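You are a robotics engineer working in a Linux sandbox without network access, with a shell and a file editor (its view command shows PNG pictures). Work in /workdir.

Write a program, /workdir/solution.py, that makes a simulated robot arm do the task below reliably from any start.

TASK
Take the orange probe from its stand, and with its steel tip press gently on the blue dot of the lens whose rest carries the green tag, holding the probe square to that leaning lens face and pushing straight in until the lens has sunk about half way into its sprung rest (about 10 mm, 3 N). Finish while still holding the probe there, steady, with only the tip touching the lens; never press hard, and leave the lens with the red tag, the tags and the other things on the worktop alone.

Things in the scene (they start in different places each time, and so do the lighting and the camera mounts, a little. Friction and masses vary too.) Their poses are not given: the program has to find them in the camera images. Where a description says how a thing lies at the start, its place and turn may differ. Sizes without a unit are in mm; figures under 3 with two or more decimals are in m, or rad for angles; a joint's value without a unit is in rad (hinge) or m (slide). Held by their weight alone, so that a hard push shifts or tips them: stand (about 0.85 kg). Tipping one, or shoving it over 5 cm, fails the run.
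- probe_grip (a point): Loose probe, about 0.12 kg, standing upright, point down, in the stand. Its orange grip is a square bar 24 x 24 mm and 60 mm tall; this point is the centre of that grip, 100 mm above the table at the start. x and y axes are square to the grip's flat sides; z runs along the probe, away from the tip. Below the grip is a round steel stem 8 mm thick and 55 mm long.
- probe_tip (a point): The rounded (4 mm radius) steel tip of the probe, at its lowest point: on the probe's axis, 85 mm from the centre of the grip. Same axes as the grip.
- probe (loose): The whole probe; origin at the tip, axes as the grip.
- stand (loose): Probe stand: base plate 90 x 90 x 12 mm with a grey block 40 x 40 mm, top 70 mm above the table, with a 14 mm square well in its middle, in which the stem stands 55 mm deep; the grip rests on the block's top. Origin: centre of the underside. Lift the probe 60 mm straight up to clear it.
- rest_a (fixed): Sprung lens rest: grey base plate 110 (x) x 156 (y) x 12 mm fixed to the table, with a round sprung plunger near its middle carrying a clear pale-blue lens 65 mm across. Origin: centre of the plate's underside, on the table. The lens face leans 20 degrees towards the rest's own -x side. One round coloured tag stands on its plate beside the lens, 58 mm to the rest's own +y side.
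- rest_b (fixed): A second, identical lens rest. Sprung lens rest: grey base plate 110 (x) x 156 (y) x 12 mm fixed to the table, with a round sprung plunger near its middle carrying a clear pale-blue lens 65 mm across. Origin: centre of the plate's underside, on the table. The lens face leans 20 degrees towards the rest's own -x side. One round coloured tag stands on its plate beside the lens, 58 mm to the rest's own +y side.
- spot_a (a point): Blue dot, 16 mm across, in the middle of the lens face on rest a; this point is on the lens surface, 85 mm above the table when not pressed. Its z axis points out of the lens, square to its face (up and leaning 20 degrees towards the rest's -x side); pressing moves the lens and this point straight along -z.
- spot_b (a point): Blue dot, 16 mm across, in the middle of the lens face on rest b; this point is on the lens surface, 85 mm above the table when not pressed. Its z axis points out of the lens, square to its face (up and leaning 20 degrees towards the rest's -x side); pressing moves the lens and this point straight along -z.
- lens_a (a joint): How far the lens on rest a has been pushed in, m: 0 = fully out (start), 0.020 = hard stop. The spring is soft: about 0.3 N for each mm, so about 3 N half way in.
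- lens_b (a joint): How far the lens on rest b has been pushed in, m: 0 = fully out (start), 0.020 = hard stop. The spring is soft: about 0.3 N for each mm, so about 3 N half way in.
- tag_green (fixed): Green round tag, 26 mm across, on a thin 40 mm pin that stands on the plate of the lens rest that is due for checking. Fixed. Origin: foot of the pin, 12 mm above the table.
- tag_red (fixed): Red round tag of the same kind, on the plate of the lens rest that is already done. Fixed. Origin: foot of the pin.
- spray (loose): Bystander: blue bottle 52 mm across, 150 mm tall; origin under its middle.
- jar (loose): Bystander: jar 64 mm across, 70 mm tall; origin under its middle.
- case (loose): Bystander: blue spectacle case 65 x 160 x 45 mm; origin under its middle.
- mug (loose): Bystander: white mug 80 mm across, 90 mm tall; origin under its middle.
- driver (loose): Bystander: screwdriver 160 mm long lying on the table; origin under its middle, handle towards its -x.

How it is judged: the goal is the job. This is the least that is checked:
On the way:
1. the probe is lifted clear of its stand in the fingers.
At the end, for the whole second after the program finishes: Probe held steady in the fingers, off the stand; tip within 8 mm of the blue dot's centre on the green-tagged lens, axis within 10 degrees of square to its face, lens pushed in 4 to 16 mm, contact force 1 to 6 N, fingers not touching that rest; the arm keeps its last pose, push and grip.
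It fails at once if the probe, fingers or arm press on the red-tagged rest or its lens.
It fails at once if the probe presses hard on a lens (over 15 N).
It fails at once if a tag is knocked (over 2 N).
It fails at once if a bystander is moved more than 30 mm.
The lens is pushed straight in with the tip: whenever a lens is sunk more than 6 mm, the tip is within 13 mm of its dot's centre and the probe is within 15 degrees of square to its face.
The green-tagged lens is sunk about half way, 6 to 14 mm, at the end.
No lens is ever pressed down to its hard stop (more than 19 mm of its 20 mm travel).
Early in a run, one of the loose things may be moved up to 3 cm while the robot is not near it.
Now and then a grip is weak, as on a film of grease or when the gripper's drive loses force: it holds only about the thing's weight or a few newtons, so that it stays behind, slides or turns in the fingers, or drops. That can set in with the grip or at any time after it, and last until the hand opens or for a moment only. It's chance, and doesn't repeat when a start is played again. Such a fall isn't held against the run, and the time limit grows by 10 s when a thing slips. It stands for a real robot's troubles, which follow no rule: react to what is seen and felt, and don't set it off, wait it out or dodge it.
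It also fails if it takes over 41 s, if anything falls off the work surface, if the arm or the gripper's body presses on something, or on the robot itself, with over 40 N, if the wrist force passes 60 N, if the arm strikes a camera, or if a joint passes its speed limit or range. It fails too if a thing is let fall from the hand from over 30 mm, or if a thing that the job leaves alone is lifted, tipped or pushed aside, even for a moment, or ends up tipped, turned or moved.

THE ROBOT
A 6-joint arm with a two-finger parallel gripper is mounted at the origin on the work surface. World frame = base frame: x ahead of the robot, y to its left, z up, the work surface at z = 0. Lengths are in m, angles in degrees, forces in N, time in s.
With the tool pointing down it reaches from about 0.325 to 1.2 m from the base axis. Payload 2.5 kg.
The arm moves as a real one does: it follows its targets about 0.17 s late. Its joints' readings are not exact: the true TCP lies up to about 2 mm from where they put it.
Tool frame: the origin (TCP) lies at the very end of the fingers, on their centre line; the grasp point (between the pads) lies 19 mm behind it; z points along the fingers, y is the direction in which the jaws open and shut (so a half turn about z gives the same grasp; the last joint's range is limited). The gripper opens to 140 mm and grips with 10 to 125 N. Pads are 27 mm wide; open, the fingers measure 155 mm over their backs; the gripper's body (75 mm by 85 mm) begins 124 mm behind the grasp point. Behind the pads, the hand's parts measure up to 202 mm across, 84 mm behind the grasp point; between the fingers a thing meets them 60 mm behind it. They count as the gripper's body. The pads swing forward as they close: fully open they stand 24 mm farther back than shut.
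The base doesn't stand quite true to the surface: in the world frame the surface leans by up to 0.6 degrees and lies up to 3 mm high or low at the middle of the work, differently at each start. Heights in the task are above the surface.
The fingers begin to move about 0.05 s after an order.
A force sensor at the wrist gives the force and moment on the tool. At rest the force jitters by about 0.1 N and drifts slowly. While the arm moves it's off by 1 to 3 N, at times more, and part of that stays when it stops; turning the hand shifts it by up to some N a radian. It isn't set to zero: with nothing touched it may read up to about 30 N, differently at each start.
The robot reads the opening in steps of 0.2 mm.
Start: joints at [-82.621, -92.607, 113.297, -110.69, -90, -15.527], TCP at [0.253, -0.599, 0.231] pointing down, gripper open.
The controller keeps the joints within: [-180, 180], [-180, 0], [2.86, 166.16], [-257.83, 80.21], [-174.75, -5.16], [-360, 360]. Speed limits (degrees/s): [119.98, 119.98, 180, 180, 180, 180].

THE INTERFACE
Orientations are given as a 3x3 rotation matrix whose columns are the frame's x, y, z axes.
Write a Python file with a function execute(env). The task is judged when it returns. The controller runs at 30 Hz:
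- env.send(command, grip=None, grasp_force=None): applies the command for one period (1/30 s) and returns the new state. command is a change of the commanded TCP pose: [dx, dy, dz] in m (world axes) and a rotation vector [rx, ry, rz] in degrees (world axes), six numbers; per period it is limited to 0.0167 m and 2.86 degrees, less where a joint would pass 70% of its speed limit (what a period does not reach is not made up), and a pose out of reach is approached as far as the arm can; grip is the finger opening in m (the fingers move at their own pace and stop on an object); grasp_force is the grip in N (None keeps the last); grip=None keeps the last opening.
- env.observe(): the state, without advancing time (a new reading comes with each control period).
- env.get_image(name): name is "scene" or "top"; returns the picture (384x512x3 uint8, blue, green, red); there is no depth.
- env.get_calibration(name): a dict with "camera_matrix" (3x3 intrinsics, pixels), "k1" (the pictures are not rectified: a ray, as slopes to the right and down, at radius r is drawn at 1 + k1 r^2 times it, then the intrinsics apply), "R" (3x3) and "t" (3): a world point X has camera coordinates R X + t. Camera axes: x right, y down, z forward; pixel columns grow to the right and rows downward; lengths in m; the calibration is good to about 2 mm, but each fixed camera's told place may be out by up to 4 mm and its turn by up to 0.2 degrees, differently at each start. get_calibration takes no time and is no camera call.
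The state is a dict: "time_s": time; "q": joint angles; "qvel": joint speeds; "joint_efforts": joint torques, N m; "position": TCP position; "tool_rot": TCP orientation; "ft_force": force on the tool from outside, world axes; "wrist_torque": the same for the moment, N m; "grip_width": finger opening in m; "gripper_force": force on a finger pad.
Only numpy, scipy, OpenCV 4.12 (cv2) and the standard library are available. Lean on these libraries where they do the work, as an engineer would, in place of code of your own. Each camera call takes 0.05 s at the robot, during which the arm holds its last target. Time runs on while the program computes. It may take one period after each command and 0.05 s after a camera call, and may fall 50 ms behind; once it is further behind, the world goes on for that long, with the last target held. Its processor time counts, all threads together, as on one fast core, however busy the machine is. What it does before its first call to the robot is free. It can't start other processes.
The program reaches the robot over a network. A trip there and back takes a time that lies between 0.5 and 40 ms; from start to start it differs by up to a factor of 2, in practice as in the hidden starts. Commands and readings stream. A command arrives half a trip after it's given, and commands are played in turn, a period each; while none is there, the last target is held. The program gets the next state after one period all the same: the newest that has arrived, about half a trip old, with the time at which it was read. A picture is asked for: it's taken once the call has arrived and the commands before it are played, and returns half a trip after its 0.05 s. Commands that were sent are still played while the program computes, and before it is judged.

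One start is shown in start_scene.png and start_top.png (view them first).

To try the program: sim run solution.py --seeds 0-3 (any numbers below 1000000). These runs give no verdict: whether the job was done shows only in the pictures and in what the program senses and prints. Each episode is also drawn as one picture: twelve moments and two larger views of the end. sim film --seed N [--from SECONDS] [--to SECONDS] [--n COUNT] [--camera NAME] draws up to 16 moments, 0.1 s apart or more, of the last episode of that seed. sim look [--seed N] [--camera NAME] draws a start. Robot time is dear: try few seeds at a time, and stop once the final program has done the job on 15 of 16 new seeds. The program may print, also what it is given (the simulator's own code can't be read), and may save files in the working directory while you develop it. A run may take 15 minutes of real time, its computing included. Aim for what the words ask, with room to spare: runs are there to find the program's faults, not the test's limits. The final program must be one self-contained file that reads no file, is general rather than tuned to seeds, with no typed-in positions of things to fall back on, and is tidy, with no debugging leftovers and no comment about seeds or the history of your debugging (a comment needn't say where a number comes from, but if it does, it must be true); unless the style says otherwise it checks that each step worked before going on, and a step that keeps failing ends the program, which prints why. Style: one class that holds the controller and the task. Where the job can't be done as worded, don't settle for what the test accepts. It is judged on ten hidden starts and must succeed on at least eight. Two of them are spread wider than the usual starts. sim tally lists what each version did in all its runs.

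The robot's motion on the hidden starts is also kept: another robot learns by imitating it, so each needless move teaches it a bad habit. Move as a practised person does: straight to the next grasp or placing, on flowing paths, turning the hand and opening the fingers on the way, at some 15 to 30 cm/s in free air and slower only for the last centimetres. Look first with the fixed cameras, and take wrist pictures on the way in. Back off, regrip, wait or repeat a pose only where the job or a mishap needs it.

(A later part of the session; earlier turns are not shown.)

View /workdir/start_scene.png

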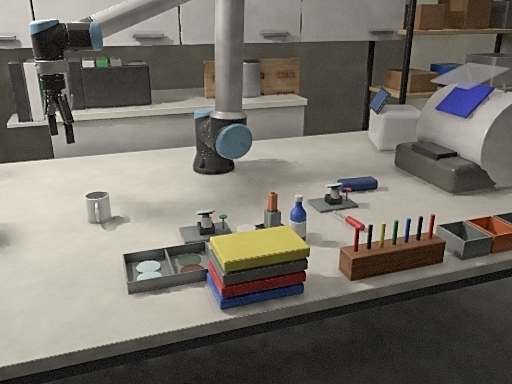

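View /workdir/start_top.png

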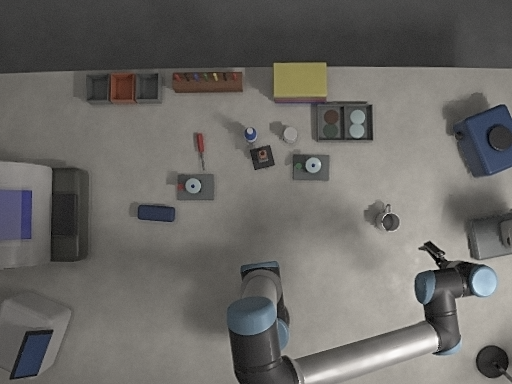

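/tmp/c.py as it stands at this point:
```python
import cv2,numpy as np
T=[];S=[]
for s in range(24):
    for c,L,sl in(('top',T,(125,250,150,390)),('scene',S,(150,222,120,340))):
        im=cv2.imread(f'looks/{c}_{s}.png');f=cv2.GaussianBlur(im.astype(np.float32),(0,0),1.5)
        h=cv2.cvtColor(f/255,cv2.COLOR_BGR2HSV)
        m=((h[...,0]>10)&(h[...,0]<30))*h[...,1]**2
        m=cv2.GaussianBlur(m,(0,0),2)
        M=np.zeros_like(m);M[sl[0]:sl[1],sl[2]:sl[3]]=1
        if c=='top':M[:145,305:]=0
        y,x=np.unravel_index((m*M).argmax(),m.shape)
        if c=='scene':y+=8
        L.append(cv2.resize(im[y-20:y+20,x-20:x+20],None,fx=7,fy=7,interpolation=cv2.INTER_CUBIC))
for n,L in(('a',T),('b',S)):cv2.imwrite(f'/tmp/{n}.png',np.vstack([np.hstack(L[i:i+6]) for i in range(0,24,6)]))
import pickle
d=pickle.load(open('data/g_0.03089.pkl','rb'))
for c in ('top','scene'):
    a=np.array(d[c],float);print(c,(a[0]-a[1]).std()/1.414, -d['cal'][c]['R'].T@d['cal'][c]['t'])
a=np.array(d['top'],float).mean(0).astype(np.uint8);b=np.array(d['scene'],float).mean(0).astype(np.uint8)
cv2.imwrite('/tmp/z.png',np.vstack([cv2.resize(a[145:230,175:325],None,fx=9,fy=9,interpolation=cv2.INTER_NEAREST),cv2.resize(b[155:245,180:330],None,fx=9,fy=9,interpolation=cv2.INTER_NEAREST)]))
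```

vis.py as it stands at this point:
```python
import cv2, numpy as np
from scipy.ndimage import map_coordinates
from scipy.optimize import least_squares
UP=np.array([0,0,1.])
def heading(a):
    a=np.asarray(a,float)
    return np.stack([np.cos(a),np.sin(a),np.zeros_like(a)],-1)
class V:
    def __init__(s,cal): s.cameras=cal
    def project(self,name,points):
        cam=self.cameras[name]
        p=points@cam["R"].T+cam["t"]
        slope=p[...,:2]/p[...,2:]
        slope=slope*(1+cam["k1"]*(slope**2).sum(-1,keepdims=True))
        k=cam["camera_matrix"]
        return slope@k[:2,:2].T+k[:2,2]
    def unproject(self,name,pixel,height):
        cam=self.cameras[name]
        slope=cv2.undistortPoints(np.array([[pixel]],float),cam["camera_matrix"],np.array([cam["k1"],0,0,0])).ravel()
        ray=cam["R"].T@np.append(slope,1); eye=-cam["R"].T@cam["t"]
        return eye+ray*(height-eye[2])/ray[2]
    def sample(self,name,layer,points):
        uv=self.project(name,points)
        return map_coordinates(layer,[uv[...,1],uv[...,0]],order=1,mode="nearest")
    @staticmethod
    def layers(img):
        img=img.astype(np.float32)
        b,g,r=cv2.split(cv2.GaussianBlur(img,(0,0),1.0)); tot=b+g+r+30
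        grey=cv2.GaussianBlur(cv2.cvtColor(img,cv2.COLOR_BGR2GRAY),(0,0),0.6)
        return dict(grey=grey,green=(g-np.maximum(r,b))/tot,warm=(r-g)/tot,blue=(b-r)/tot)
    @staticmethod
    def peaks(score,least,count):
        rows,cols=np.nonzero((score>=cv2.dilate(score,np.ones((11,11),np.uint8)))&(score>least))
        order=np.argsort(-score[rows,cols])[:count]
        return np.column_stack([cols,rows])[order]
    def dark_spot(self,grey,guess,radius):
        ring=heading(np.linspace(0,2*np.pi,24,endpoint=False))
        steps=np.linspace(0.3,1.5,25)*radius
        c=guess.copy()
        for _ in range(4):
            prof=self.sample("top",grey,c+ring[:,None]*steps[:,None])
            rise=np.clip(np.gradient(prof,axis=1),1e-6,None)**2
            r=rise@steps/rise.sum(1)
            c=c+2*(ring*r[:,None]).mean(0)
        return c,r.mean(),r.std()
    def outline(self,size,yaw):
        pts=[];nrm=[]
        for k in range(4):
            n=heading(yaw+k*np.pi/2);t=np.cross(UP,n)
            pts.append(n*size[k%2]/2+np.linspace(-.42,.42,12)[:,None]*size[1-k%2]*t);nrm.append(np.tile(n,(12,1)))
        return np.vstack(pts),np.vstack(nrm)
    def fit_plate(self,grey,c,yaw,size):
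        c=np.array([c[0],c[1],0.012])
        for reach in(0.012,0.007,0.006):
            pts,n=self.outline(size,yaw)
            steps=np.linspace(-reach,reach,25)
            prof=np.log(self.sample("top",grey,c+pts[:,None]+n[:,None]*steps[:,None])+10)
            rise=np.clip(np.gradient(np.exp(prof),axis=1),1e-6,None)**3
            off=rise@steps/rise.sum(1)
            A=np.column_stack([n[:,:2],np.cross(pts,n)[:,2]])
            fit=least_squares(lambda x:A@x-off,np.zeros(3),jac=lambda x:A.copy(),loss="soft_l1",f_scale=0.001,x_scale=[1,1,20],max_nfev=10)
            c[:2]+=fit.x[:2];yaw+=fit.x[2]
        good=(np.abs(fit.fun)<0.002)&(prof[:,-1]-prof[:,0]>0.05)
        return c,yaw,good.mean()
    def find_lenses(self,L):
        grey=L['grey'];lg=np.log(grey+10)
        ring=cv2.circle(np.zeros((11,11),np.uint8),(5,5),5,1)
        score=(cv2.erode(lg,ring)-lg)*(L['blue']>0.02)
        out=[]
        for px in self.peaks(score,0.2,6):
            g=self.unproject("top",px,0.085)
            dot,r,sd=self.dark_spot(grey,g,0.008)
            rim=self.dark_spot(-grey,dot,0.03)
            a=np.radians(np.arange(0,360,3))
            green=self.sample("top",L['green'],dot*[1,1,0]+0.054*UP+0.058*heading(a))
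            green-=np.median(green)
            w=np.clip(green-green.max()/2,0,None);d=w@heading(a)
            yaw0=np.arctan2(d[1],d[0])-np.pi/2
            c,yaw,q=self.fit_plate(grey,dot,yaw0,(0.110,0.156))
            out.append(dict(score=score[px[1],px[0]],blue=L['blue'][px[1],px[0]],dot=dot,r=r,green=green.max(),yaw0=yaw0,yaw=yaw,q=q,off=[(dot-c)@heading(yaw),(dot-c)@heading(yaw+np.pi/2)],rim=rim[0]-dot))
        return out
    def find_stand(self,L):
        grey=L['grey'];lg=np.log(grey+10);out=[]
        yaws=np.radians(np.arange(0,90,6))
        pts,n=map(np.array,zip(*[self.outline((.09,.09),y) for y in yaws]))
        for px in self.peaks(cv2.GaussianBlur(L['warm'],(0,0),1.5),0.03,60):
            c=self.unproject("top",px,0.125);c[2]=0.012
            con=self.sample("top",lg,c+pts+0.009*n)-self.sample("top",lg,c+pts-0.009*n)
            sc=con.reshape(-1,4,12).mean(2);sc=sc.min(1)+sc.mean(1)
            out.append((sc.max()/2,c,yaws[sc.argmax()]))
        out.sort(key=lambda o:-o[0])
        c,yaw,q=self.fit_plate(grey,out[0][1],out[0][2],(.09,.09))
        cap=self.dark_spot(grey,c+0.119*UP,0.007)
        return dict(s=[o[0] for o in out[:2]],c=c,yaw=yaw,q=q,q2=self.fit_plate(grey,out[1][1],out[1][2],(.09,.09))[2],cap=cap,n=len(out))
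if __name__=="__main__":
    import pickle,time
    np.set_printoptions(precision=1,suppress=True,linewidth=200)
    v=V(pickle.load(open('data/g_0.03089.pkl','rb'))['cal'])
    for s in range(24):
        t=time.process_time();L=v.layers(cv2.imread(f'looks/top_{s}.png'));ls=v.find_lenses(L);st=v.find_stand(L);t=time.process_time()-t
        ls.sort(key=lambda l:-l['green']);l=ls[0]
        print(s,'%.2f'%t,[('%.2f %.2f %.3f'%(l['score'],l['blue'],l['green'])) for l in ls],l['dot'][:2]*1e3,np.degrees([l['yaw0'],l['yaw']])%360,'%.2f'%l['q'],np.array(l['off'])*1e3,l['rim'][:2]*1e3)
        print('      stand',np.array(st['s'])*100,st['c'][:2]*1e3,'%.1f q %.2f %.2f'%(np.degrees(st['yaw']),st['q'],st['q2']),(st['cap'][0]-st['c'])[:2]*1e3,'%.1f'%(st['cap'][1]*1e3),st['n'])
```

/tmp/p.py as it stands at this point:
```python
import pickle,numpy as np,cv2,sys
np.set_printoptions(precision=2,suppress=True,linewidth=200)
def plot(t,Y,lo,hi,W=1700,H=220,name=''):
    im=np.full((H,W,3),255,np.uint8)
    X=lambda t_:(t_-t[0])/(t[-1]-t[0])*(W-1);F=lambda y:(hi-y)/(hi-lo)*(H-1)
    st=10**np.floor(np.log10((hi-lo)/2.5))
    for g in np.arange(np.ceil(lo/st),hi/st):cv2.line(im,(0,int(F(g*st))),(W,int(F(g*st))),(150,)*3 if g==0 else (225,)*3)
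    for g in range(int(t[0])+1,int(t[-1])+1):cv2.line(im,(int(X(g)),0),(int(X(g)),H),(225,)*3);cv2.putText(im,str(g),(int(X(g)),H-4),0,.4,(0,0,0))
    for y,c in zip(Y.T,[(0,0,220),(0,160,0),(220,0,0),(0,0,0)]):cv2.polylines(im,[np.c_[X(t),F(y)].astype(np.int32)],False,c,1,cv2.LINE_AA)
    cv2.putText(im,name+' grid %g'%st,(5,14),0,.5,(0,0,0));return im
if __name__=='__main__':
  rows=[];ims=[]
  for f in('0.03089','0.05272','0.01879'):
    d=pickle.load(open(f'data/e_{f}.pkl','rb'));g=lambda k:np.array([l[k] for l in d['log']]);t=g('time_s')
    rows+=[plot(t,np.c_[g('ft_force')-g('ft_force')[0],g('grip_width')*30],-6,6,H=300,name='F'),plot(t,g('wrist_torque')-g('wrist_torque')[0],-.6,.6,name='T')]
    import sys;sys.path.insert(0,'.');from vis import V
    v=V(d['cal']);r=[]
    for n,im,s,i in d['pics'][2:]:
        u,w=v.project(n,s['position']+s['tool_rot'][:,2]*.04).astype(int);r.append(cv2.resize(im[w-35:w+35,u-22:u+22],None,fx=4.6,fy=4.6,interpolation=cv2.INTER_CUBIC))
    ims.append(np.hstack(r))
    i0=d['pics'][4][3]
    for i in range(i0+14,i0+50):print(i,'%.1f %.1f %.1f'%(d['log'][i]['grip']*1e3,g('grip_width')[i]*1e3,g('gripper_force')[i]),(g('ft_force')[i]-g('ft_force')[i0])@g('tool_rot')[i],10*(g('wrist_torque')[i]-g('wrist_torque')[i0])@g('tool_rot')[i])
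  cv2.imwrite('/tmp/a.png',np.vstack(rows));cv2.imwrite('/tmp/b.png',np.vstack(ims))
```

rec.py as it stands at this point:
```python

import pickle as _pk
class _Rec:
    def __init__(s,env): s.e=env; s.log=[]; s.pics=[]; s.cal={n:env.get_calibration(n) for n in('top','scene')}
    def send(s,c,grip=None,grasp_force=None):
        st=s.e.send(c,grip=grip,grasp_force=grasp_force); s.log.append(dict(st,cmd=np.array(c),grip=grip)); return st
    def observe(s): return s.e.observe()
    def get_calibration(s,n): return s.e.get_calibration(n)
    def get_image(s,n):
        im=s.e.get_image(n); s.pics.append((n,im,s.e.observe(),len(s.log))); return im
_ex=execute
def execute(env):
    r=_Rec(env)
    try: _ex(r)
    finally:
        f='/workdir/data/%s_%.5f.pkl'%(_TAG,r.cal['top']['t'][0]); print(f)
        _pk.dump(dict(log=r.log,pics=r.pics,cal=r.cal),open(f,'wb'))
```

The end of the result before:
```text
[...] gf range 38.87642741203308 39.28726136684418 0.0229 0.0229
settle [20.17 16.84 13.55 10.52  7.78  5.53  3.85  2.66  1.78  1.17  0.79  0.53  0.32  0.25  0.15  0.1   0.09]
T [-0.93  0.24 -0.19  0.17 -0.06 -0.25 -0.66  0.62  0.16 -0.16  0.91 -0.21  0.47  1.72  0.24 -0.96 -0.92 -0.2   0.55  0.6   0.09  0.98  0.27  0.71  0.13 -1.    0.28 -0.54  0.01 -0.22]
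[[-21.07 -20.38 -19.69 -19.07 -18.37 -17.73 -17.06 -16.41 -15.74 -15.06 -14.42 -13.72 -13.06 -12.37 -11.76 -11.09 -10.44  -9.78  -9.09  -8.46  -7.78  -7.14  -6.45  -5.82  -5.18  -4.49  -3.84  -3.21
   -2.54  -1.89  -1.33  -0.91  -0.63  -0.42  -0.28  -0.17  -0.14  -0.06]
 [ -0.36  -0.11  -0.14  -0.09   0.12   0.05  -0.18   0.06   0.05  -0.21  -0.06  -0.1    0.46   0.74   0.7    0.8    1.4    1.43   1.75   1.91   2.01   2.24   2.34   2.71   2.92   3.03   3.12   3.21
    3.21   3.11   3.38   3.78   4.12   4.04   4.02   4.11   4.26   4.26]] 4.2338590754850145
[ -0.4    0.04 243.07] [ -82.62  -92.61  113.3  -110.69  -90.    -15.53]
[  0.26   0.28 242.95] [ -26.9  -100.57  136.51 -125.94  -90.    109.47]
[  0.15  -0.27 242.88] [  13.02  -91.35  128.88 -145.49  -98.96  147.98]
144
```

```bash
cd /workdir; cat > solution.py <<'E'
"""Take the probe from its stand and press the green-tagged lens half way in.

The top camera locates the probe and the lens. Its mounting error is felt with the
closing fingers and taken off the lens position. The scene camera checks the probe
before the grasp and in the hand, and the wrist force sets the depth of the press.
Units are m, rad, N and s.
"""
import cv2
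import numpy as np
from scipy.ndimage import map_coordinates, uniform_filter1d
from scipy.optimize import least_squares
from scipy.spatial.transform import Rotation

UP = np.array([0.0, 0.0, 1.0])
FLAT = np.array([1.0, 1.0, 0.0])

# The things
PLATE_HEIGHT = 0.012
STAND_PLATE = (0.090, 0.090)
REST_PLATE = (0.110, 0.156)
DOT_HEIGHT = 0.085
TAG_HEIGHT = 0.054
TAG_DISTANCE = 0.058
LENS_LEAN = np.radians(20)
LENS_STIFFNESS = 300.0
GRIP_WIDTH = 0.024
STEM_LENGTH = 0.055
GRIP_CENTRE = 0.085       # from the tip
PROBE_LENGTH = 0.115
SEATED_TIP_HEIGHT = 0.015

# The robot
PERIOD = 1 / 30
SPEED = 0.28
ACCELERATION = 0.6
TURN_RATE = np.radians(70)
HAND_LENGTH = 0.36        # TCP to wrist centre
INNER_REACH = 0.34
PAD_WIDTH = 0.027

# The job
TRAVEL_HEIGHT = 0.225     # of the empty fingers
CARRY_HEIGHT = 0.18       # of the probe's tip, above the tallest bystander
TIP_REACH = 0.074         # tip to TCP when the probe is taken from the stand
OPENING = 0.056
GRASP_FORCE = 50.0
STANDOFF = 0.045
PRESS_FORCE = 3.0
ATTEMPTS = 4


def heading(angle):
    """Horizontal unit vector(s) at the given angle(s) from the x axis."""
    return np.stack([np.cos(angle), np.sin(angle), np.zeros_like(angle)], axis=-1)


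def bearing(vector):
    return np.arctan2(vector[1], vector[0])


def unit(vector):
    return vector / max(np.linalg.norm(vector), 1e-12)


def ease(share):
    share = np.clip(share, 0.0, 1.0)
    return share * share * (3 - 2 * share)


def at_height(point, height):
    return point * FLAT + height * UP


def tool_frame(jaw_axis, finger_axis):
    return Rotation.from_matrix(
        np.column_stack([np.cross(jaw_axis, finger_axis), jaw_axis, finger_axis]))


def box(xs, ys, zs):
    return np.array([[x, y, z] for x in xs for y in ys for z in zs])


class LensPress:
    """The controller and the task."""

    def __init__(self, env):
        self.env = env
        self.cameras = {name: env.get_calibration(name) for name in ("top", "scene")}
        self.state = env.observe()
        # The commanded pose and opening.
        self.position = np.array(self.state["position"])
        self.rotation = Rotation.from_matrix(self.state["tool_rot"])
        self.opening = self.state["grip_width"]
        self.home = self.position.copy()
        # The things, where the top camera puts them.
        self.dot = self.normal = None
        self.stand_tip = self.stand_yaw = None
        self.fallen = None                  # (tip, axis) while the probe lies on the table
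        self.first_view = {}
        self.touches = []                   # (direction, top camera's error felt along it)
        self.scene_offset = None            # scene camera against top camera, in pixels
        # The held probe in the tool frame: its tip, and its turn about the jaw axis.
        self.held_tip = np.zeros(3)
        self.held_pitch = 0.0

    # ------------------------------------------------------------------ the task

    def run(self):
        self.first_view = {name: self.picture(name) for name in ("top", "scene")}
        self.find_lens(self.first_view["top"])
        if not self.find_standing_probe(self.first_view["top"]):
            raise RuntimeError("no probe in a stand is in view")
        self.align_scene_camera(self.first_view["scene"])

        for attempt in range(ATTEMPTS):
            if attempt:
                self.recover()
            taken = self.take_from_stand() if self.fallen is None else self.take_from_table()
            if taken and self.carry() and self.aim() and self.press():
                return
        raise RuntimeError(f"the job went wrong {ATTEMPTS} times")

    def mishap(self, what):
        print(f"{self.state['time_s']:.1f} s: {what}")
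        return False

    def take_from_stand(self):
        """Reach the standing probe, looking at it again on the way, and grip it."""
        rotation = self.stand_grasp()
        grasp = self.corrected(self.stand_tip) + TIP_REACH * UP
        self.opening = OPENING
        if np.linalg.norm((grasp - self.position) * FLAT) < 0.012:
            poses = self.plan([grasp], rotation, landing=0.08)
        else:
            poses = self.plan(self.route(at_height(grasp, TRAVEL_HEIGHT)) + [grasp], rotation,
                              straight=0.06, landing=0.08)
            poses = self.track_stand(poses)
            above = sum(position[2] > grasp[2] + 0.06 for position, _ in poses)
            self.follow(poses[:above])
            poses = poses[above:]
            if self.scene_offset is not None and not self.probe_is_seated():
                return self.mishap("the probe is not where it was seen")
        return self.land(poses) and self.close_fingers(self.stand_tip)

    def stand_grasp(self):
        """Jaws along the scene camera's line of sight, so that any slip shows side-on."""
        sight = self.eye("scene") - self.dot
        jaw = max(heading(self.stand_yaw + np.array([0, np.pi / 2])), key=lambda a: abs(a @ sight))
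        return tool_frame(self.nearer_jaw(jaw), -UP)

    def nearer_jaw(self, jaw):
        return jaw if jaw @ self.rotation.apply([0, 1, 0]) >= 0 else -jaw

    def track_stand(self, poses):
        """Go on until the hand is about to hide the stand, look, and mend the remaining path."""
        heights = np.linspace(0, HAND_LENGTH + 0.06, 5)[:, None] * UP
        hand = self.project("top", np.array([position + heights for position, _ in poses]))
        gap = np.linalg.norm(hand - self.project("top", self.stand_tip), axis=-1).min(axis=1)
        clear = int(np.argmax(gap < 38))
        if clear == 0:
            return poses
        self.follow(poses[:clear])
        tip, yaw = self.stand_tip, self.stand_yaw
        self.find_standing_probe(self.picture("top"), near=tip)
        shift = self.stand_tip - tip
        turn = (self.stand_yaw - yaw + np.pi / 4) % (np.pi / 2) - np.pi / 4
        shares = ease(np.linspace(0, 2, len(poses) - clear))
        return [(position + share * shift, Rotation.from_rotvec(share * turn * UP) * rotation)
                for share, (position, rotation) in zip(shares, poses[clear:])]

    def land(self, poses):
        """Follow the poses down to a grasp; back off if the fingers meet something."""
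        free = self.state["ft_force"]
        if self.follow(poses, stop=lambda: np.linalg.norm(self.state["ft_force"] - free) > 10):
            return True
        self.follow(self.plan([self.position + 0.05 * UP], self.rotation))
        return self.mishap("the fingers met something on the way in")

    def close_fingers(self, seen):
        """Close until one pad touches, centre the hand on the probe, and grip.

        seen is a point of the probe's axis according to the top camera.
        """
        across, jaw, _ = self.rotation.as_matrix().T
        moments, off_centre = [], 0.0
        while self.opening > GRIP_WIDTH - 0.002:
            self.opening -= 0.0015
            self.hold(1)
            moments.append(self.state["wrist_torque"] @ across)
            change = moments[-1] - np.median(moments[-8:])
            if abs(change) > 0.045 or self.state["gripper_force"] > 0.1:
                off_centre = -np.sign(change) * max(self.state["grip_width"] - GRIP_WIDTH, 0) / 2
                break
        self.position = np.array(self.state["position"])
        self.touches.append((jaw, (self.position - seen) @ jaw + off_centre))
        if abs(off_centre) > 0.002:
            self.opening = self.state["grip_width"]
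            self.follow(self.plan([self.position + off_centre * jaw], self.rotation))
        for _ in range(30):
            self.opening = max(self.opening - 0.0025, 0.0)
            self.hold(1)
            if self.state["gripper_force"] > 0.7 * GRASP_FORCE:
                break
        else:
            return self.mishap("the grip did not tighten")
        self.opening = 0.0
        if abs(self.state["grip_width"] - GRIP_WIDTH) > 0.004:
            return self.mishap("the fingers are not flat on the grip")
        tip, axis = self.fallen or (self.stand_tip, UP)
        self.held_tip = self.rotation.inv().apply(self.corrected(tip) - self.position) * [1, 0, 1]
        along = self.rotation.inv().apply(-axis)
        self.held_pitch = np.arctan2(along[0], along[2])
        return True

    def corrected(self, seen):
        """A point seen by the top camera, less the camera error felt so far."""
        if not self.touches:
            return seen
        directions, errors = map(np.array, zip(*self.touches))
        return seen + np.linalg.lstsq(directions, errors, rcond=0.25)[0]

    def hand_is_empty(self):
        return self.state["grip_width"] < GRIP_WIDTH - 0.005

    def tip(self):
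        return self.position + self.rotation.apply(self.held_tip)

    def carry(self):
        """Lift the probe straight up and bring it, in one arc, onto the lens's axis."""
        dot = self.corrected(self.dot)
        via = [at_height(self.tip(), CARRY_HEIGHT),
               dot + self.normal * (CARRY_HEIGHT - DOT_HEIGHT) / self.normal[2],
               dot + self.normal * STANDOFF]
        rotation = self.squared() if self.fallen is None else self.squared_from_the_side()
        poses = self.plan(via, rotation, point=self.held_tip, lift=0.075, straight=0.01)
        if not self.follow(poses, stop=self.hand_is_empty):
            return self.mishap("the probe slipped out of the fingers")
        return True

    def squared(self):
        """The nearest hand orientation that holds the probe square to the lens."""
        axis = (self.rotation * Rotation.from_euler("y", self.held_pitch)).apply(-UP)
        return Rotation.align_vectors([self.normal], [axis])[0] * self.rotation

    def aim(self):
        """See how the probe sits in the fingers; if it has slipped, line it up again."""
        for _ in range(ATTEMPTS):
            self.settle()
            if self.hand_is_empty():
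                return self.mishap("the probe slipped out of the fingers")
            self.check_held_probe()
            goal, rotation = self.corrected(self.dot) + STANDOFF * self.normal, self.squared()
            miss = self.tip() - goal
            if (np.linalg.norm(np.cross(miss, self.normal)) < 0.002 and miss @ self.normal > -0.03
                    and (rotation * self.rotation.inv()).magnitude() < np.radians(3)):
                return True
            self.follow(self.plan([goal], rotation, point=self.held_tip, landing=0.08))
        raise RuntimeError("the probe keeps slipping in the fingers")

    def press(self):
        """Push along the lens's axis until its spring pushes back with PRESS_FORCE."""
        def push_back():
            return self.state["ft_force"] @ self.normal

        readings = []
        for _ in range(3):
            self.hold(1)
            readings.append(push_back())
        tare = np.mean(readings)
        start = self.position
        gap = (self.tip() - self.corrected(self.dot)) @ self.normal
        limit = gap + np.linalg.norm(self.held_tip) - 0.025   # keeps the fingers off the lens
        travel, speed, still, forces, goals = 0.0, 0.0, 0, [], []
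        for _ in range(round(10 / PERIOD)):
            forces.append(push_back() - tare)
            reached = (start - self.state["position"]) @ self.normal
            goals.append(reached + (PRESS_FORCE - forces[-1]) / LENS_STIFFNESS)
            remaining = min(np.mean(goals[-6:]), limit) - travel
            wanted = np.clip(4 * remaining, -0.02, 0.02) if abs(remaining) > 0.0005 else 0.0
            if max(forces[-3:]) < PRESS_FORCE / 2:
                wanted = max(wanted, min(3 * (gap - travel), 0.07))
            speed = min(wanted, speed + ACCELERATION * PERIOD / 2)
            travel += speed * PERIOD
            self.step(start - travel * self.normal, self.rotation)
            still = 0 if speed else still + 1
            if self.hand_is_empty() or forces[-1] > 2.5 * PRESS_FORCE:
                break
            if still >= 10:
                force = np.mean(forces[-6:])
                if abs(force - PRESS_FORCE) > 0.8:
                    break
                print(f"{self.state['time_s']:.1f} s: holding the lens with {force:.1f} N, "
                      f"about {1000 * force / LENS_STIFFNESS:.0f} mm in")
                return True
        self.follow(self.plan([start], self.rotation))
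        return self.mishap("the lens did not push back as it should")

    # ------------------------------------------------------------------ mishaps

    def recover(self):
        """Open the hand and find the probe again, in its stand or on the table."""
        self.opening = OPENING
        self.settle()
        if self.fallen is None and self.probe_is_seated():
            return
        aside = max(bearing(self.position) - np.radians(35), bearing(self.home))
        lookout = np.linalg.norm(self.position * FLAT) * heading(aside) + TRAVEL_HEIGHT * UP
        upright = tool_frame(unit(self.rotation.apply([0, 1, 0]) * FLAT), -UP)
        for place in (lookout, self.home):
            self.follow(self.plan(self.route(place), upright))
            self.settle()
            top = self.picture("top")
            if self.find_fallen_probe(top):
                return
            if self.find_standing_probe(top, near=self.stand_tip):
                self.fallen = None
                self.align_scene_camera(self.picture("scene"))
                return
        raise RuntimeError("the probe is lost from view")

    def take_from_table(self):
        """Grip the lying probe, the fingers slanted towards its tip as far as the arm allows."""
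        tip, axis = self.fallen
        centre = self.corrected(tip) + GRIP_CENTRE * axis
        for slant in np.radians([35, 25, 15]):
            back = np.cos(slant) * UP + np.sin(slant) * axis
            if np.linalg.norm((centre + HAND_LENGTH * back) * FLAT) > INNER_REACH:
                break
        lowest = centre[2] - GRIP_WIDTH / 2 + 0.005 + np.sin(slant) * PAD_WIDTH / 2
        grasp = at_height(centre - 0.008 * axis, lowest)
        via = self.route(at_height(grasp, TRAVEL_HEIGHT)) + [grasp]
        rotation = tool_frame(self.nearer_jaw(np.cross(UP, axis)), -back)
        poses = self.plan(via, rotation, straight=0.15, landing=0.04)
        above = sum(position[2] > grasp[2] + 0.15 for position, _ in poses)
        self.follow(poses[:above])
        return self.land(poses[above:]) and self.close_fingers(tip)

    def squared_from_the_side(self):
        """Square a probe held at a slant, the hand leaning outwards and beside the line of sight."""
        sight = bearing(self.eye("scene") - self.dot)
        side = heading(sight + np.radians(55))
        options = Rotation.from_rotvec(np.radians(np.arange(0, 360, 5))[:, None] * self.normal)
        options = options * self.squared()
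        return options[int(np.argmax(options.apply(-UP) @ side))]

    # ------------------------------------------------------------------ motion

    def step(self, position, rotation):
        turn = (rotation * self.rotation.inv()).as_rotvec(degrees=True)
        self.state = self.env.send(np.concatenate([position - self.position, turn]),
                                   grip=self.opening, grasp_force=GRASP_FORCE)
        self.position, self.rotation = position, rotation

    def hold(self, periods):
        for _ in range(periods):
            self.step(self.position, self.rotation)

    def follow(self, poses, stop=lambda: False):
        """Play the poses, one a period; False if stop() cut that short."""
        for pose in poses:
            self.step(*pose)
            if stop():
                return False
        return True

    def settle(self):
        """Let the arm catch up; if it has fallen short, go on from where it is."""
        for _ in range(18):
            if np.linalg.norm(self.state["position"] - self.position) < 0.0006:
                return
            self.hold(1)
        self.position = np.array(self.state["position"])
        self.rotation = Rotation.from_matrix(self.state["tool_rot"])

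    def route(self, goal):
        """Way points for the empty hand: up, round the robot's base, and on to goal."""
        via = []
        if self.position[2] < CARRY_HEIGHT:
            via.append(at_height(self.position, TRAVEL_HEIGHT))
        line = np.linspace(self.position * FLAT, goal * FLAT, 21)
        radii = np.linalg.norm(line, axis=1)
        if radii.min() < min(INNER_REACH + 0.02, radii[0] - 0.01, radii[-1] - 0.01):
            via.append(at_height(unit(line[radii.argmin()]) * (INNER_REACH + 0.08), goal[2]))
        return via + [goal]

    def plan(self, via, rotation, point=np.zeros(3), lift=0.0, straight=0.0, landing=SPEED):
        """TCP poses, one a period, that take a point of the tool along via, corners rounded.

        The first `lift` and the last `straight` of the path are straight, and the hand turns
        to `rotation` between them. The last 30 mm are covered at no more than `landing`.
        """
        corners = [self.position + self.rotation.apply(point)] + list(via)
        legs = np.diff(corners, axis=0)
        lengths = np.linalg.norm(legs, axis=1)
        before, after = lengths / 2, lengths / 2
        before[0] = max(lengths[0] - lift, 0) if lift else before[0]
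        after[-1] = max(lengths[-1] - straight, 0)
        path, t = [corners[0]], np.linspace(0, 1, 30)[:, None]
        for i in range(1, len(legs)):
            path.extend(corners[i] - (1 - t) ** 2 * unit(legs[i - 1]) * min(before[i - 1], 0.12)
                        + t ** 2 * unit(legs[i]) * min(after[i], 0.12))
        path = np.array(path + [corners[-1]])
        arc = np.append(0, np.cumsum(np.linalg.norm(np.diff(path, axis=0), axis=1) + 1e-9))
        turn = (rotation * self.rotation.inv()).as_rotvec()

        def poses_at(distance):
            share = ease((distance - lift) / max(arc[-1] - lift - straight, arc[-1] / 4))
            rotations = Rotation.from_rotvec(share[:, None] * turn) * self.rotation
            points = np.column_stack([np.interp(distance, arc, axis) for axis in path.T])
            return points - rotations.apply(point), rotations, share

        # The fastest pace within the limits on speed, turning, cornering and acceleration.
        grid, ds = np.linspace(0, arc[-1], 120, retstep=True)
        positions, _, share = poses_at(grid)
        bend = np.linalg.norm(np.gradient(np.gradient(positions, ds, axis=0), ds, axis=0), axis=1)
        pace = np.min([np.where(grid > arc[-1] - 0.03, landing, SPEED),
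                       TURN_RATE / (np.linalg.norm(turn) * np.gradient(share, ds) + 1e-9),
                       np.sqrt(2 * ACCELERATION / (uniform_filter1d(bend, 5) + 1e-9))], axis=0)
        pace[[0, -1]] = 0
        pace = np.sqrt(np.min(pace ** 2 + 2 * ACCELERATION * np.abs(grid - grid[:, None]), axis=1))
        times = np.append(0, np.cumsum(2 * ds / (pace[1:] + pace[:-1])))
        ticks = np.linspace(0, times[-1], int(times[-1] / PERIOD) + 2)[1:]
        positions, rotations, _ = poses_at(np.interp(ticks, times, grid))
        return [(position, rotations[i]) for i, position in enumerate(positions)]

    # ------------------------------------------------------------------ cameras

    def picture(self, name):
        """A new picture, as its brightness and as colour shares that ignore shading."""
        image = self.env.get_image(name).astype(np.float32)
        blue, green, red = cv2.split(cv2.GaussianBlur(image, (0, 0), 0.8))
        total = blue + green + red + 30
        return {"grey": cv2.GaussianBlur(cv2.cvtColor(image, cv2.COLOR_BGR2GRAY), (0, 0), 0.6),
                "green": (green - np.maximum(red, blue)) / total,
                "blue": (blue - red) / total,
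                "orange": np.minimum(red - green, 3 * (green - blue)) / total}

    def eye(self, name):
        return -self.cameras[name]["R"].T @ self.cameras[name]["t"]

    def project(self, name, points):
        camera = self.cameras[name]
        local = points @ camera["R"].T + camera["t"]
        slopes = local[..., :2] / local[..., 2:]
        slopes = slopes * (1 + camera["k1"] * (slopes ** 2).sum(axis=-1, keepdims=True))
        return slopes @ camera["camera_matrix"][:2, :2].T + camera["camera_matrix"][:2, 2]

    def unproject(self, pixel, height):
        """The point at this height that the top camera shows at this pixel."""
        camera, eye = self.cameras["top"], self.eye("top")
        slopes = cv2.undistortPoints(np.array([[pixel]], float), camera["camera_matrix"],
                                     np.array([camera["k1"], 0, 0, 0]))
        ray = camera["R"].T @ np.append(slopes, 1)
        return eye + ray * (height - eye[2]) / ray[2]

    def sample(self, layer, points):
        """A layer of a top picture at these world points."""
        pixels = self.project("top", points)
        return map_coordinates(layer, [pixels[..., 1], pixels[..., 0]], order=1, mode="nearest")

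    # ------------------------------------------------------------------ top camera

    @staticmethod
    def peaks(score, least, count):
        highest = cv2.dilate(score, np.ones((11, 11), np.uint8))
        rows, columns = np.nonzero((score >= highest) & (score > least))
        return np.column_stack([columns, rows])[np.argsort(-score[rows, columns])[:count]]

    @staticmethod
    def outline(size, yaw):
        """Points along the four sides of a rectangle, and their outward normals."""
        normals = np.repeat(heading(yaw + np.arange(4) * np.pi / 2), 12, axis=0)
        out = np.repeat(np.tile(size, 2), 12) / 2
        along = np.repeat(np.tile(size[::-1], 2), 12) * np.tile(np.linspace(-0.42, 0.42, 12), 4)
        return normals * out[:, None] + np.cross(UP, normals) * along[:, None], normals

    def edges(self, layer, points, normals, reach):
        """How far along each normal the layer rises most steeply."""
        steps = np.linspace(-reach, reach, 25)
        profiles = self.sample(layer, points[:, None] + normals[:, None] * steps[:, None])
        rise = np.maximum(np.gradient(profiles.astype(float), axis=1), 1e-9) ** 3
        return rise @ steps / rise.sum(axis=1)

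    def contrast(self, layer, points, normals, reach):
        """Log ratio of the brightness outside an outline to that inside, point by point."""
        outside, inside = (self.sample(layer, points + r * normals) + 10 for r in (reach, -reach))
        return np.log(outside / inside)

    def fit_disc(self, layer, centre, radius, reach):
        """Centre of a disc that is lower in the layer than what surrounds it."""
        ring = heading(np.linspace(0, 2 * np.pi, 24, endpoint=False))
        for _ in range(4):
            offsets = self.edges(layer, centre + radius * ring, ring, reach)
            centre = centre + 2 * offsets @ ring / len(ring)
        return centre

    def fit_rectangle(self, layer, centre, yaw, size):
        """Centre and turn of a rectangle that is lower in the layer than what surrounds it."""
        for reach in (0.012, 0.007, 0.006):
            points, normals = self.outline(size, yaw)
            offsets = self.edges(layer, centre + points, normals, reach)
            effect = np.column_stack([normals[:, :2], np.cross(points, normals)[:, 2]])
            change = least_squares(lambda x: effect @ x - offsets, np.zeros(3),
                                   jac=lambda x: effect.copy(), loss="soft_l1", f_scale=0.001,
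                                   x_scale=[1, 1, 20], max_nfev=10).x
            centre, yaw = centre + change * FLAT, yaw + change[2]
        return centre, yaw

    def find_lens(self, top):
        """A blue dot in a pale disc of the lens's size, with a green tag beside it."""
        shade = np.log(top["grey"] + 10)
        surround = cv2.circle(np.zeros((11, 11), np.uint8), (5, 5), 5, 1)
        dots = (cv2.erode(shade, surround) - shade) * (top["blue"] > 0.01)
        ring, greenest = heading(np.radians(np.arange(0, 360, 3))), 0.02
        for pixel in self.peaks(dots, 0.15, 12):
            dot = self.fit_disc(top["grey"], self.unproject(pixel, DOT_HEIGHT), 0.007, 0.005)
            rim = -self.contrast(top["grey"], dot + 0.032 * ring, ring, 0.006)
            green = self.sample(top["green"], at_height(dot, TAG_HEIGHT) + TAG_DISTANCE * ring)
            green -= np.median(green)
            if np.percentile(rim, 15) < 0.15 or green.max() < greenest:
                continue
            greenest = green.max()
            yaw = bearing(np.maximum(green - greenest / 2, 0) @ ring) - np.pi / 2
            _, yaw = self.fit_rectangle(top["grey"], at_height(dot, PLATE_HEIGHT), yaw, REST_PLATE)
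            self.dot = dot
            self.normal = np.cos(LENS_LEAN) * UP - np.sin(LENS_LEAN) * heading(yaw)
        if self.dot is None:
            raise RuntimeError("no lens with a green tag is in view")

    def find_standing_probe(self, top, near=None):
        """An orange patch amid a dark square plate; the cap on the grip marks the probe's axis."""
        yaws = np.radians(np.arange(0, 90, 6))
        points, normals = map(np.array, zip(*[self.outline(STAND_PLATE, yaw) for yaw in yaws]))
        cap_height = SEATED_TIP_HEIGHT + PROBE_LENGTH
        best, plate = 0.3, None
        for pixel in self.peaks(cv2.GaussianBlur(top["orange"], (0, 0), 1.5), 0.035, 60):
            centre = at_height(self.unproject(pixel, cap_height), PLATE_HEIGHT)
            if near is not None and np.linalg.norm(centre - near) > 0.06:
                continue
            sides = self.contrast(top["grey"], centre + points, normals, 0.009)
            sides = sides.reshape(len(yaws), 4, -1).mean(axis=2)
            scores = (sides.min(axis=1) + sides.mean(axis=1)) / 2
            if scores.max() > best:
                best, plate = scores.max(), (centre, yaws[scores.argmax()])
        if plate is None:
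            return False
        centre, yaw = self.fit_rectangle(top["grey"], *plate, STAND_PLATE)
        cap = self.fit_disc(top["grey"], at_height(centre, cap_height), 0.0065, 0.004)
        if np.linalg.norm((cap - centre) * FLAT) > 0.007:
            cap = centre
        self.stand_tip, self.stand_yaw = at_height(cap, SEATED_TIP_HEIGHT), yaw
        return True

    def find_fallen_probe(self, top):
        """An orange bar that was not there at the start; the stem shows which end is the tip."""
        return False

    # ------------------------------------------------------------------ scene camera

    def match_probe(self, scene, tip, frames, reach, finger=None):
        """Slide the probe's silhouette, in each of the frames, up to `reach` pixels from tip.

        With `finger`, the corners of the pad in front of a held probe, the stem counts too.
        Returns, for each frame, the score and the tip's shift in pixels.
        """
        zoom, half = 3, 42
        pixel = self.project("scene", tip)
        size = 2 * half * zoom + 1
        wide = size + 2 * reach * zoom
        window = np.column_stack([np.eye(2) / zoom, pixel - half - reach])

        def cut(layer):
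            return cv2.warpAffine(layer, window, (wide, wide), borderMode=cv2.BORDER_REPLICATE,
                                  flags=cv2.INTER_LINEAR | cv2.WARP_INVERSE_MAP)

        def draw(corners, width):
            spots = (self.project("scene", corners) - pixel) * zoom + width // 2
            hull = cv2.convexHull(np.round(spots * 16).astype(np.int32))
            return cv2.fillConvexPoly(np.zeros((width, width), np.float32), hull, 1.0, shift=4)

        def overlap(evidence, shape):
            x, y, w, h = cv2.boundingRect(shape.astype(np.uint8))
            return cv2.matchTemplate(evidence[y:y + h + wide - size, x:x + w + wide - size],
                                     shape[y:y + h, x:x + w], cv2.TM_CCORR) / zoom ** 2

        return None

    def align_scene_camera(self, scene):
        pass

    def probe_is_seated(self):
        self.picture("scene")
        return True

    def check_held_probe(self):
        self.picture("scene")


def execute(env):
    try:
        LensPress(env).run()
    except RuntimeError as problem:
        print(f"Stopped: {problem}")
E
cat > mk.sh <<'E'
#!/bin/bash
# mk.sh tag [extra.py]: solution + recorder -> dev.py
(cat solution.py; [ -n "$2" ] && cat $2; echo "_TAG='$1'"; cat rec.py) > dev.py
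E
chmod +x mk.sh
sed -i 's/    try: _ex(r)/    try: _ex(r); r.get_image("scene"); r.get_image("top")/' rec.py
cat > off.py <<'E'
import pickle,numpy as np,cv2,time
from solution import *
np.set_printoptions(precision=1,suppress=True,linewidth=200)
class Env:
    def __init__(s,d): s.d=d; s.im=None
    def get_calibration(s,n): return s.d['cal'][n]
    def observe(s): return s.d['s'] if 's' in s.d else s.d['log'][0]
    def get_image(s,n): return s.im
def load(f):
    d=pickle.load(open(f,'rb'));return d,LensPress(Env(d))
def pic(c,im): c.env.im=im; return c.picture('x')
E
cat > /tmp/t1.py <<'E'
from off import *
T=[]
for s in range(120):
    d,c=load('data/g_0.03089.pkl');im=cv2.imread(f'looks/top_{s}.png');p=pic(c,im)
    try:c.find_lens(p)
    except RuntimeError as e: print(s,e);continue
    if not c.find_standing_probe(p):print(s,'no stand');continue
    row=[]
    for P,size,yaw,h in((c.dot,REST_PLATE,bearing(-c.normal),.085),(c.stand_tip,STAND_PLATE,c.stand_yaw,.13)):
        u,v=c.project('top',P).astype(int);t=cv2.resize(im[v-22:v+22,u-22:u+22],None,fx=2,fy=2,interpolation=cv2.INTER_CUBIC)
        for q in c.project('top',np.vstack([c.outline(size,yaw)[0]+at_height(P,.012),at_height(P,h)])):
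            x,y=np.round((q-[u-22,v-22]+.5)*2-.5).astype(int)
            if 0<=x<88 and 0<=y<88:t[y,x]=(0,255,255)
        row.append(t)
    T.append(np.hstack(row))
while len(T)%10:T.append(T[0]*0)
cv2.imwrite('/tmp/a.png',np.vstack([np.hstack(T[i:i+10]) for i in range(0,len(T),10)]))
t=time.process_time();g=c.stand_tip+.074*UP;P=c.plan(c.route(at_height(g,.225))+[g],c.stand_grasp(),straight=.06,landing=.08);print(time.process_time()-t,np.linalg.norm(np.diff([p for p,_ in P],axis=0),axis=1)*3000)
E
PYTHONPATH=. python3 /tmp/t1.py
```

View /tmp/a.png

```text
Traceback (most recent call last):
  File "/tmp/t1.py", line 1, in <module>
    from off import *
  File "/workdir/off.py", line 1, in <module>
    import pickle,numpy as np,cv2,time
ModuleNotFoundError: No module named 'cv2'
```

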